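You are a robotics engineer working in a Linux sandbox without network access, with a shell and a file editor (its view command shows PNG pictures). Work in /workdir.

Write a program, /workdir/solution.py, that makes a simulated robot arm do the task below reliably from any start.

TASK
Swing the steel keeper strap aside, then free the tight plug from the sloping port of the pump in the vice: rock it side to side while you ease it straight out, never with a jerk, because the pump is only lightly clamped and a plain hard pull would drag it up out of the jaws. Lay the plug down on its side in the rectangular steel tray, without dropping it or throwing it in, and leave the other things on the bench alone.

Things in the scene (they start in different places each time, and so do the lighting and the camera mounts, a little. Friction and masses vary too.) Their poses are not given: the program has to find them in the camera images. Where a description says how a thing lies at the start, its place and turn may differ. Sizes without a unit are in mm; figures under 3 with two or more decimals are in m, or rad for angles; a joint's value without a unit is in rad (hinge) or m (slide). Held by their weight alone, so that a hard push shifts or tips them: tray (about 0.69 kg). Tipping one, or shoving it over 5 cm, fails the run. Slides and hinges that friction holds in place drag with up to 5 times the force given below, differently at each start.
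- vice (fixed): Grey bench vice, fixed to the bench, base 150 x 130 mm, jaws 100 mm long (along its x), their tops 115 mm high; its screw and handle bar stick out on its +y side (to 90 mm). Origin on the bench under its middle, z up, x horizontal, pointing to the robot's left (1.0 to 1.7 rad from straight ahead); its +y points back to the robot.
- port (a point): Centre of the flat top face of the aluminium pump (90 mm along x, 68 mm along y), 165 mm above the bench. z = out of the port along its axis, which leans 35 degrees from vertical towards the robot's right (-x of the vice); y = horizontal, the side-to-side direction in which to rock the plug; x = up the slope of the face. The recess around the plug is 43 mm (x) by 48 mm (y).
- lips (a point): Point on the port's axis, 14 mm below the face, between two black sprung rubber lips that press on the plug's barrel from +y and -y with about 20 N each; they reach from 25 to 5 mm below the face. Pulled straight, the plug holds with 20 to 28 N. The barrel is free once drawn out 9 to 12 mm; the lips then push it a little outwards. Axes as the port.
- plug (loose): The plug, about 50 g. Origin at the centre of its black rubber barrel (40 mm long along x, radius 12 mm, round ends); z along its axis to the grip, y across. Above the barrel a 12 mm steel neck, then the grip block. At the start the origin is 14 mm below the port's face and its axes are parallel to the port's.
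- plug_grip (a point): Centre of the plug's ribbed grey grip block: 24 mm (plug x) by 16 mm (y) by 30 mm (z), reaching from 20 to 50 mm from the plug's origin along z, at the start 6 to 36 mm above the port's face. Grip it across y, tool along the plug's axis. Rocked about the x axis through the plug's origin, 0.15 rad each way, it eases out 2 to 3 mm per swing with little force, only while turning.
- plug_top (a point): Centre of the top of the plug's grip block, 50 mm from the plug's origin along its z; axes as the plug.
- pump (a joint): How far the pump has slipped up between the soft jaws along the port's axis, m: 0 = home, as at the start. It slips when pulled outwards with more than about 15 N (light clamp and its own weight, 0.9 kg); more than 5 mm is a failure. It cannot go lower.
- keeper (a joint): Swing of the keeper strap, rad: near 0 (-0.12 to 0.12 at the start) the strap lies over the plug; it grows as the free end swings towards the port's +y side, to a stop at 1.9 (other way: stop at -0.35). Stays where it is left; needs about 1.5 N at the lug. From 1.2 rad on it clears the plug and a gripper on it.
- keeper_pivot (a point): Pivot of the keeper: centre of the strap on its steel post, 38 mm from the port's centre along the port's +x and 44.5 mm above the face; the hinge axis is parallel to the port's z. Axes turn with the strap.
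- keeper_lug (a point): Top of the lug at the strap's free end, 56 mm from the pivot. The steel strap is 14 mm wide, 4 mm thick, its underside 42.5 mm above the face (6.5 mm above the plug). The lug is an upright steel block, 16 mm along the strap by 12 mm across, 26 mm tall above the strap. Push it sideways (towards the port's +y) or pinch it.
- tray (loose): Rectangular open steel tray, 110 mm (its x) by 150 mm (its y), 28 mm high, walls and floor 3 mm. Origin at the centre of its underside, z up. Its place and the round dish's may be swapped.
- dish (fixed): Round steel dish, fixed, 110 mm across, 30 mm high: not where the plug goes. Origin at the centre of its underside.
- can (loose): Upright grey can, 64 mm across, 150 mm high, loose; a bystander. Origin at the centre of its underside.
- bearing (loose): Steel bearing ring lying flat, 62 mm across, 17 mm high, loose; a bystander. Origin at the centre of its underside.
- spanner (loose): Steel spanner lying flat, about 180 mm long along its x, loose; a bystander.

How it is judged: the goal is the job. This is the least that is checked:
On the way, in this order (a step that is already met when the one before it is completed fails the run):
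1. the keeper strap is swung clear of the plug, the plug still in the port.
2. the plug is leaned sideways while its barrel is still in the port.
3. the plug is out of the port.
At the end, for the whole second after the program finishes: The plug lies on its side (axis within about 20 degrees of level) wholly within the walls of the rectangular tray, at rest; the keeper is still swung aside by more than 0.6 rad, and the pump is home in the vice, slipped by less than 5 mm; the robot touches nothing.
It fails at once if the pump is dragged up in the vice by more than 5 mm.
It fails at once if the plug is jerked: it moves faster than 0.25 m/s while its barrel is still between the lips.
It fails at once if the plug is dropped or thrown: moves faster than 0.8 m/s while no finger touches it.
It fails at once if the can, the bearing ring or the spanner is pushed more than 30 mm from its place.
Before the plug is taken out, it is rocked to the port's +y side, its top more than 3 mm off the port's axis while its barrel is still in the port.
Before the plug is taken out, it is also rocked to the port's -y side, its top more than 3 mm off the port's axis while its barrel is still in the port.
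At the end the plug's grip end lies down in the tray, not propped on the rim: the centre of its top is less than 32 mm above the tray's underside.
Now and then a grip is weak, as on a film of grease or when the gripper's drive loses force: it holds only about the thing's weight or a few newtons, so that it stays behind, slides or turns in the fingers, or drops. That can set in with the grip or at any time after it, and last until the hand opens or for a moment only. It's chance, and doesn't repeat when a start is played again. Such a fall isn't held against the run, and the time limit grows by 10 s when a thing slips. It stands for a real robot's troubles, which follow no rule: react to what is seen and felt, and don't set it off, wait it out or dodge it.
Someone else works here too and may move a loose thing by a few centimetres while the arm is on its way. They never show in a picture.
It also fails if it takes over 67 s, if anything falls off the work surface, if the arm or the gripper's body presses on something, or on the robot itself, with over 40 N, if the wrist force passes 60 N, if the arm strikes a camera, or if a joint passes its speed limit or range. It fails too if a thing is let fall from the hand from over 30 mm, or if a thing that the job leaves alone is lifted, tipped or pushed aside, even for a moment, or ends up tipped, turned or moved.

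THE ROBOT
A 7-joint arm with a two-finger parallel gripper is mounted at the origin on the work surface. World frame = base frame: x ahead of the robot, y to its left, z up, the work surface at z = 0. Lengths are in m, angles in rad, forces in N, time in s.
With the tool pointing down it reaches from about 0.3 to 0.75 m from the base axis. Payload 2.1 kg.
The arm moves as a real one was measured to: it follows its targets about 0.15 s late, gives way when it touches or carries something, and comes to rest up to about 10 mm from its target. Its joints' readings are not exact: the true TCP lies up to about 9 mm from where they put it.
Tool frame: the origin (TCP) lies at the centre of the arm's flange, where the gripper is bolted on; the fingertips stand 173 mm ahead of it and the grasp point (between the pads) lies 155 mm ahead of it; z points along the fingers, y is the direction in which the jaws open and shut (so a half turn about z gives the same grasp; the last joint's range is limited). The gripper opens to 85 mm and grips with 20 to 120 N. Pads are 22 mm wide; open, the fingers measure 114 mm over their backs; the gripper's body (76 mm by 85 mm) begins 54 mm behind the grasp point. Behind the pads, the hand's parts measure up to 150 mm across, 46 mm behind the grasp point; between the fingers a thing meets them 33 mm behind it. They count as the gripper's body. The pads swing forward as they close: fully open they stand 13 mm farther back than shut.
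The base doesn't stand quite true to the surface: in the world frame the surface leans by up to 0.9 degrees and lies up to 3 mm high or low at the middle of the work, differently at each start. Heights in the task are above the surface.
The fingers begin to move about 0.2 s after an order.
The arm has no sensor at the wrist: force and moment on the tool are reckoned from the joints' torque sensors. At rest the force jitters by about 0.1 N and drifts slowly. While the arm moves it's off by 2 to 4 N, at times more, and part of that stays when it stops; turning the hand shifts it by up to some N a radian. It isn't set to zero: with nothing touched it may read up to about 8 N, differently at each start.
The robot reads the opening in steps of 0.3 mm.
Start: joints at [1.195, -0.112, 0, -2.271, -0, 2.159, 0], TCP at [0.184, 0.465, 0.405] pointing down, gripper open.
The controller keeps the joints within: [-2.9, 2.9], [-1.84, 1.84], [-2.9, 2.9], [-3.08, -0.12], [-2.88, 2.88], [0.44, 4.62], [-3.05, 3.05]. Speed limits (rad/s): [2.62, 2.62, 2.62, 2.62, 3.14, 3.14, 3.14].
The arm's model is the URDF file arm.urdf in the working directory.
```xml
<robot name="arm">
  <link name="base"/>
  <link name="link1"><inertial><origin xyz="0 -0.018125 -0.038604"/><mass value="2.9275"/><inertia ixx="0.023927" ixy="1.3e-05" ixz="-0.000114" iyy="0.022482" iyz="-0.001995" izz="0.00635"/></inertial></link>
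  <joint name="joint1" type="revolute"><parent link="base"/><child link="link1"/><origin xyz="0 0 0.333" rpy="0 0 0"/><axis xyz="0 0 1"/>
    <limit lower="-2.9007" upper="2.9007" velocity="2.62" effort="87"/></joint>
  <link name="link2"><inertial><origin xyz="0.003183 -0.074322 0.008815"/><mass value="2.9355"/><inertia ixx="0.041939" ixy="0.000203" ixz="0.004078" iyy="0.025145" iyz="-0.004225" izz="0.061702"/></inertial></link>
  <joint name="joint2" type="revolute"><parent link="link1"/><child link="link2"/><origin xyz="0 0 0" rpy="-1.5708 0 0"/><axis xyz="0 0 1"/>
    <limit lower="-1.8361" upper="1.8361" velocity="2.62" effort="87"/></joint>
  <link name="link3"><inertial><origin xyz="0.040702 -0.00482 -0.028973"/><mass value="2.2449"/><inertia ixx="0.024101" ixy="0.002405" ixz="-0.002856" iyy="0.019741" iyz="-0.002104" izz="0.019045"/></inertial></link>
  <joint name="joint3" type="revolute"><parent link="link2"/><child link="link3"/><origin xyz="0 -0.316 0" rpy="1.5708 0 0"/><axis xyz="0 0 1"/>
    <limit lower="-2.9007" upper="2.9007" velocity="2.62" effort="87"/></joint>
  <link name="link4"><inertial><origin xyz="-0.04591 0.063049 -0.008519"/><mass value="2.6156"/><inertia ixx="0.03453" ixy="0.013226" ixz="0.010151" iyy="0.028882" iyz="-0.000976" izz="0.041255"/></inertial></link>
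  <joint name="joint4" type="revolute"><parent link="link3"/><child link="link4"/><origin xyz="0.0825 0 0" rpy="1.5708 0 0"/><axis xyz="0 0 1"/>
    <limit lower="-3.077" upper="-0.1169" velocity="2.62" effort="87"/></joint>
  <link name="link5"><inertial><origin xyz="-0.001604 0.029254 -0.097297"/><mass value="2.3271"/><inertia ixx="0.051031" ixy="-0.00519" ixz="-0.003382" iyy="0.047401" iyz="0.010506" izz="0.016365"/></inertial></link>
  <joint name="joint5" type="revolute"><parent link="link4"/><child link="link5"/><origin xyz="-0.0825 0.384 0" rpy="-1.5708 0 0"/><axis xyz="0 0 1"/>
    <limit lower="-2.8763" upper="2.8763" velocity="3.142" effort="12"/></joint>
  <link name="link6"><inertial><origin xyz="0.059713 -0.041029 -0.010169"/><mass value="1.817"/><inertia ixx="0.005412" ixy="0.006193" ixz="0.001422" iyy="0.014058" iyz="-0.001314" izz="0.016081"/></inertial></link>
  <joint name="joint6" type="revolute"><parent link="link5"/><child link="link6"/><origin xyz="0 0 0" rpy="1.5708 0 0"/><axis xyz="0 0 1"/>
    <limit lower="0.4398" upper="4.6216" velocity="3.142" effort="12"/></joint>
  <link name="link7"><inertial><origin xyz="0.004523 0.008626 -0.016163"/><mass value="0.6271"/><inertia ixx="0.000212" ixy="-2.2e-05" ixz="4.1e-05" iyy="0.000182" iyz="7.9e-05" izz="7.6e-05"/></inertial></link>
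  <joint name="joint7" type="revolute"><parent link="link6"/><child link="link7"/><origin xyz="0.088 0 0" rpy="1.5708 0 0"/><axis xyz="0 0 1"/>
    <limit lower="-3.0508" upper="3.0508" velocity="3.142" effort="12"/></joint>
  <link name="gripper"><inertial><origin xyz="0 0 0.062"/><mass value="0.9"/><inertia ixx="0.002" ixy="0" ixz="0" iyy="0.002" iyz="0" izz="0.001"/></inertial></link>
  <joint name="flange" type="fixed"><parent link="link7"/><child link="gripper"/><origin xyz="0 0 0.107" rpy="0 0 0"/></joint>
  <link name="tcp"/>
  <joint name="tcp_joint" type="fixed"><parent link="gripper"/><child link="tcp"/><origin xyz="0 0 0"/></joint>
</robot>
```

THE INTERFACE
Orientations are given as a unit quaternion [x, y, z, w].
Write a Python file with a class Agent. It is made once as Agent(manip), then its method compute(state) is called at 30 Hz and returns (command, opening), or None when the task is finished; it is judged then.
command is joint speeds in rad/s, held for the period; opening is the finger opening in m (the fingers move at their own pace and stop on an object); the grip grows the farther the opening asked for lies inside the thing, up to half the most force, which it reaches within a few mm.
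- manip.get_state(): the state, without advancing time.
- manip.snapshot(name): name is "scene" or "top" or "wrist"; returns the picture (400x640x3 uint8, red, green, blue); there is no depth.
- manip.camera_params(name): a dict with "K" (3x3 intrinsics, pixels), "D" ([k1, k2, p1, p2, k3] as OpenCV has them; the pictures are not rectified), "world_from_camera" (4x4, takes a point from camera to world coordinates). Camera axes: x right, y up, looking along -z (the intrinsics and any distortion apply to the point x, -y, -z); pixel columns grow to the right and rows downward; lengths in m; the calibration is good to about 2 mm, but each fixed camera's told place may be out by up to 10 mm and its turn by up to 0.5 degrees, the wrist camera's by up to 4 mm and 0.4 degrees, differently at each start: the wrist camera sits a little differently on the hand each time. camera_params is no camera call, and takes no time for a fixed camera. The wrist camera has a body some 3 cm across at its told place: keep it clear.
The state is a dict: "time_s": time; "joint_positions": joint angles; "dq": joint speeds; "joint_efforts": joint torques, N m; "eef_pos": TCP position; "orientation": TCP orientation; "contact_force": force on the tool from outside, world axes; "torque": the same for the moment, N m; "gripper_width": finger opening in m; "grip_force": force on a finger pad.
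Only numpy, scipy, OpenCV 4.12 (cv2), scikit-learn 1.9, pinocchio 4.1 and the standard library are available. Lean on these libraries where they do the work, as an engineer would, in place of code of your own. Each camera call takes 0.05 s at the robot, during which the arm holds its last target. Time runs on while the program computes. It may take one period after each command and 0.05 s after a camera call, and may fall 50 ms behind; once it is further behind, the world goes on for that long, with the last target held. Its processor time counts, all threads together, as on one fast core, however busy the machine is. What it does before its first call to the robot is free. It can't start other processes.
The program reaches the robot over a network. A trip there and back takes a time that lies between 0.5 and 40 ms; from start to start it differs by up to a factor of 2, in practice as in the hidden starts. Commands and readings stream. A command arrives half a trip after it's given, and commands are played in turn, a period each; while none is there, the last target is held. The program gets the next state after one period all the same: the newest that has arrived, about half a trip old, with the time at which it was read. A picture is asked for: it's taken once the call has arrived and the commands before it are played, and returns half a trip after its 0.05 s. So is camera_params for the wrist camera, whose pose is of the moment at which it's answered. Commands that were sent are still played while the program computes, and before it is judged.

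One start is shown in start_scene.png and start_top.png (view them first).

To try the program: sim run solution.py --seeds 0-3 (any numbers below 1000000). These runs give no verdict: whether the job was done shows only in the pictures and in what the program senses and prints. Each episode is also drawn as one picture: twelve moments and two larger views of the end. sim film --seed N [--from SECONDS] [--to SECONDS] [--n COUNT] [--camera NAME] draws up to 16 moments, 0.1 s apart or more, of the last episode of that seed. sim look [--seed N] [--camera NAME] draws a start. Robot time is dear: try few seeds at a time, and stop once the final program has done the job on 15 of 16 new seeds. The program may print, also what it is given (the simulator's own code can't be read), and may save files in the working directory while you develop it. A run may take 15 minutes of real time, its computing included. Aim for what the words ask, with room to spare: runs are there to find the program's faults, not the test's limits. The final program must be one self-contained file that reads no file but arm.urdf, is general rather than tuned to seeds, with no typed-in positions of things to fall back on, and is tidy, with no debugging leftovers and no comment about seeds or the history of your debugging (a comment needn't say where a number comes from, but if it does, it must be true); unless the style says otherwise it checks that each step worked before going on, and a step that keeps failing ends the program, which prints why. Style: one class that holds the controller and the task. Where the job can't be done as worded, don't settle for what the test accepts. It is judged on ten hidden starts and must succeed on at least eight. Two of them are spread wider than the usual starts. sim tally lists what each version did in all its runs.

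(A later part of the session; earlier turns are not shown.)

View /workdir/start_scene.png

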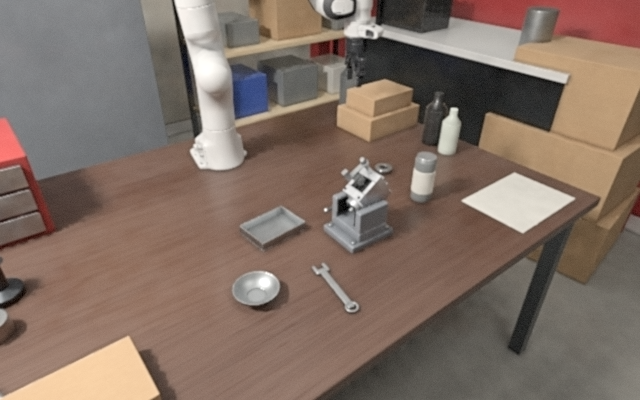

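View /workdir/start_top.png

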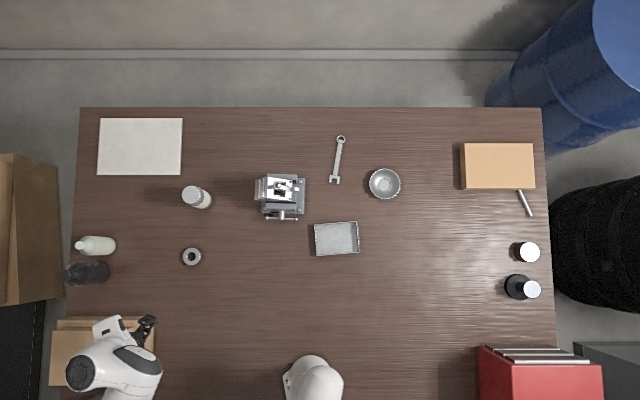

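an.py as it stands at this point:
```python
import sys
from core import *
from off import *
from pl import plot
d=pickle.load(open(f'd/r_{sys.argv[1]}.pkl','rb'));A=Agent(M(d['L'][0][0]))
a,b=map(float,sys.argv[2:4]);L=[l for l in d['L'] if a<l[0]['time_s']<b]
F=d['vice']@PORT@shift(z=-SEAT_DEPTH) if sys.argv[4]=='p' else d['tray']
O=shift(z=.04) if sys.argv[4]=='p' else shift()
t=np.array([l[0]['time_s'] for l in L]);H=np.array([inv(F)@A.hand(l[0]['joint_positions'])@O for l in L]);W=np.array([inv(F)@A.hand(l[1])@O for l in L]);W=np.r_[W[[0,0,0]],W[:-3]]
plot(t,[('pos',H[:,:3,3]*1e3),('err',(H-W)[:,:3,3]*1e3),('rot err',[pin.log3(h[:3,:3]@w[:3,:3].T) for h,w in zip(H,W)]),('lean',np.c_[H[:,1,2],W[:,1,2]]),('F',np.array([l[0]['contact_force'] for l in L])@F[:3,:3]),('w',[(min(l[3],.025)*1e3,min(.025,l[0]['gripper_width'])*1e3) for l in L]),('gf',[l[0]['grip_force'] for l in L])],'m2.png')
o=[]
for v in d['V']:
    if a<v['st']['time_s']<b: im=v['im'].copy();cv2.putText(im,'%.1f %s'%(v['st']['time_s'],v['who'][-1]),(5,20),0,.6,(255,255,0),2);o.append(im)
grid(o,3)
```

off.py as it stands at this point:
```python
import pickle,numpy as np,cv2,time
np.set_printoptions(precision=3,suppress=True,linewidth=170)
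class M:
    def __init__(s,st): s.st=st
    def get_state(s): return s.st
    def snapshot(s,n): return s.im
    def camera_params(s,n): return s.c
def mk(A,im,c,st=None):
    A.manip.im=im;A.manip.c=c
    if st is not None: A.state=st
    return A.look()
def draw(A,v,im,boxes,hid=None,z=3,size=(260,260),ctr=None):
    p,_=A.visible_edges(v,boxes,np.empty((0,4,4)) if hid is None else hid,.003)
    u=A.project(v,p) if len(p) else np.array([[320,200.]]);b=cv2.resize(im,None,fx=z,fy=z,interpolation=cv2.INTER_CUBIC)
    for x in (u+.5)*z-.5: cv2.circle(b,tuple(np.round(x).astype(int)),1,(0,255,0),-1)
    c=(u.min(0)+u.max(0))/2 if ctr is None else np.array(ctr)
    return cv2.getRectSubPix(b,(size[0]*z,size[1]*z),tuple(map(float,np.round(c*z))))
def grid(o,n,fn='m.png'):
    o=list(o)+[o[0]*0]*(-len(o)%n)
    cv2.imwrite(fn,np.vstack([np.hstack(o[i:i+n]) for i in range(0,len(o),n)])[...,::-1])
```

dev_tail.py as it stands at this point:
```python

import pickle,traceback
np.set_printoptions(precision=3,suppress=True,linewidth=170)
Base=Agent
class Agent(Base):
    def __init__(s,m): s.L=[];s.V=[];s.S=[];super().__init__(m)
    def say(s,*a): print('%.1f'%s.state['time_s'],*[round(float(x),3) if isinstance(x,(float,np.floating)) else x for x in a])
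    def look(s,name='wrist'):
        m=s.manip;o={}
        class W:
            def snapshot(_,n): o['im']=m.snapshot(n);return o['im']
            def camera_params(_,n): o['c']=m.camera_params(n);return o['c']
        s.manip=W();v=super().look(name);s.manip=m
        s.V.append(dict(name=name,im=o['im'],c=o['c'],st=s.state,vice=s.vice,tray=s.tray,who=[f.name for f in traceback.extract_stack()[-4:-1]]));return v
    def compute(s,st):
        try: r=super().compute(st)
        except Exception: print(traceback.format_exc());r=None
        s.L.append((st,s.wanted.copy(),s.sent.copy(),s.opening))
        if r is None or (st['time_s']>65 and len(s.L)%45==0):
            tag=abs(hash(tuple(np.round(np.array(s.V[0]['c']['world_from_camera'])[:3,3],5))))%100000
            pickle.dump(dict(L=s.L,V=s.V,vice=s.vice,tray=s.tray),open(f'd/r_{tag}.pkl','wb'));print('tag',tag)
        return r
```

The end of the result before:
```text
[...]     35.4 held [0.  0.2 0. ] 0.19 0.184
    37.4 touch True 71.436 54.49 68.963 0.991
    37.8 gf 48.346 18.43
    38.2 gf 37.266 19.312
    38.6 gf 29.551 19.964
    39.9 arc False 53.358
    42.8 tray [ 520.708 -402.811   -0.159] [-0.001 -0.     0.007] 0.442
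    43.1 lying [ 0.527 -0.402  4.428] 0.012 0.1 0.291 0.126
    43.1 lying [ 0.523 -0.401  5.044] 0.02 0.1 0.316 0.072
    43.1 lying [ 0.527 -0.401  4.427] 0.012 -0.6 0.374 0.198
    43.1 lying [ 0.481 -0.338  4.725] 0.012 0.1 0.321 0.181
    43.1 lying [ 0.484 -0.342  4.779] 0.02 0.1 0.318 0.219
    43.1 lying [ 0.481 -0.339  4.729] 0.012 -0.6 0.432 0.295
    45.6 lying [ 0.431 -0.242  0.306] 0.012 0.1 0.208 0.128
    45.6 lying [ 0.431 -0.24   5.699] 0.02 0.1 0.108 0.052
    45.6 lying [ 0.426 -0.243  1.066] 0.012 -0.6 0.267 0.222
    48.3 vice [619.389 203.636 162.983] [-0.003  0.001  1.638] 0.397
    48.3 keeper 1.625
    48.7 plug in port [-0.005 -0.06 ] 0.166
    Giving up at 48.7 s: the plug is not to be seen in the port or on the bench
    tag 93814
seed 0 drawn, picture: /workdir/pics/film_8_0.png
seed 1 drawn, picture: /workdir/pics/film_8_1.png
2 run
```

```bash
cd /workdir; python an.py 93814 3 41 p; cat > vw.py <<'E'
import sys
from off import *
o=[]
for tag in sys.argv[3:]:
  d=pickle.load(open(f'd/r_{tag}.pkl','rb'));last=0
  for v in d['V']:
    t=v['st']['time_s']
    if float(sys.argv[1])<t<float(sys.argv[2]) and v['name']=='wrist' and t>last+.6:
        last=t;im=cv2.resize(v['im'][100:320,250:440],None,fx=2,fy=2,interpolation=cv2.INTER_CUBIC);cv2.putText(im,'%s %.1f w%.1f'%(tag,t,v['st']['gripper_width']*1e3),(5,20),0,.6,(255,255,0),2);o.append(im)
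grid(o,5)
E
python vw.py 10 44 32300 93814
```

View /workdir/m.png

View /workdir/m2.png

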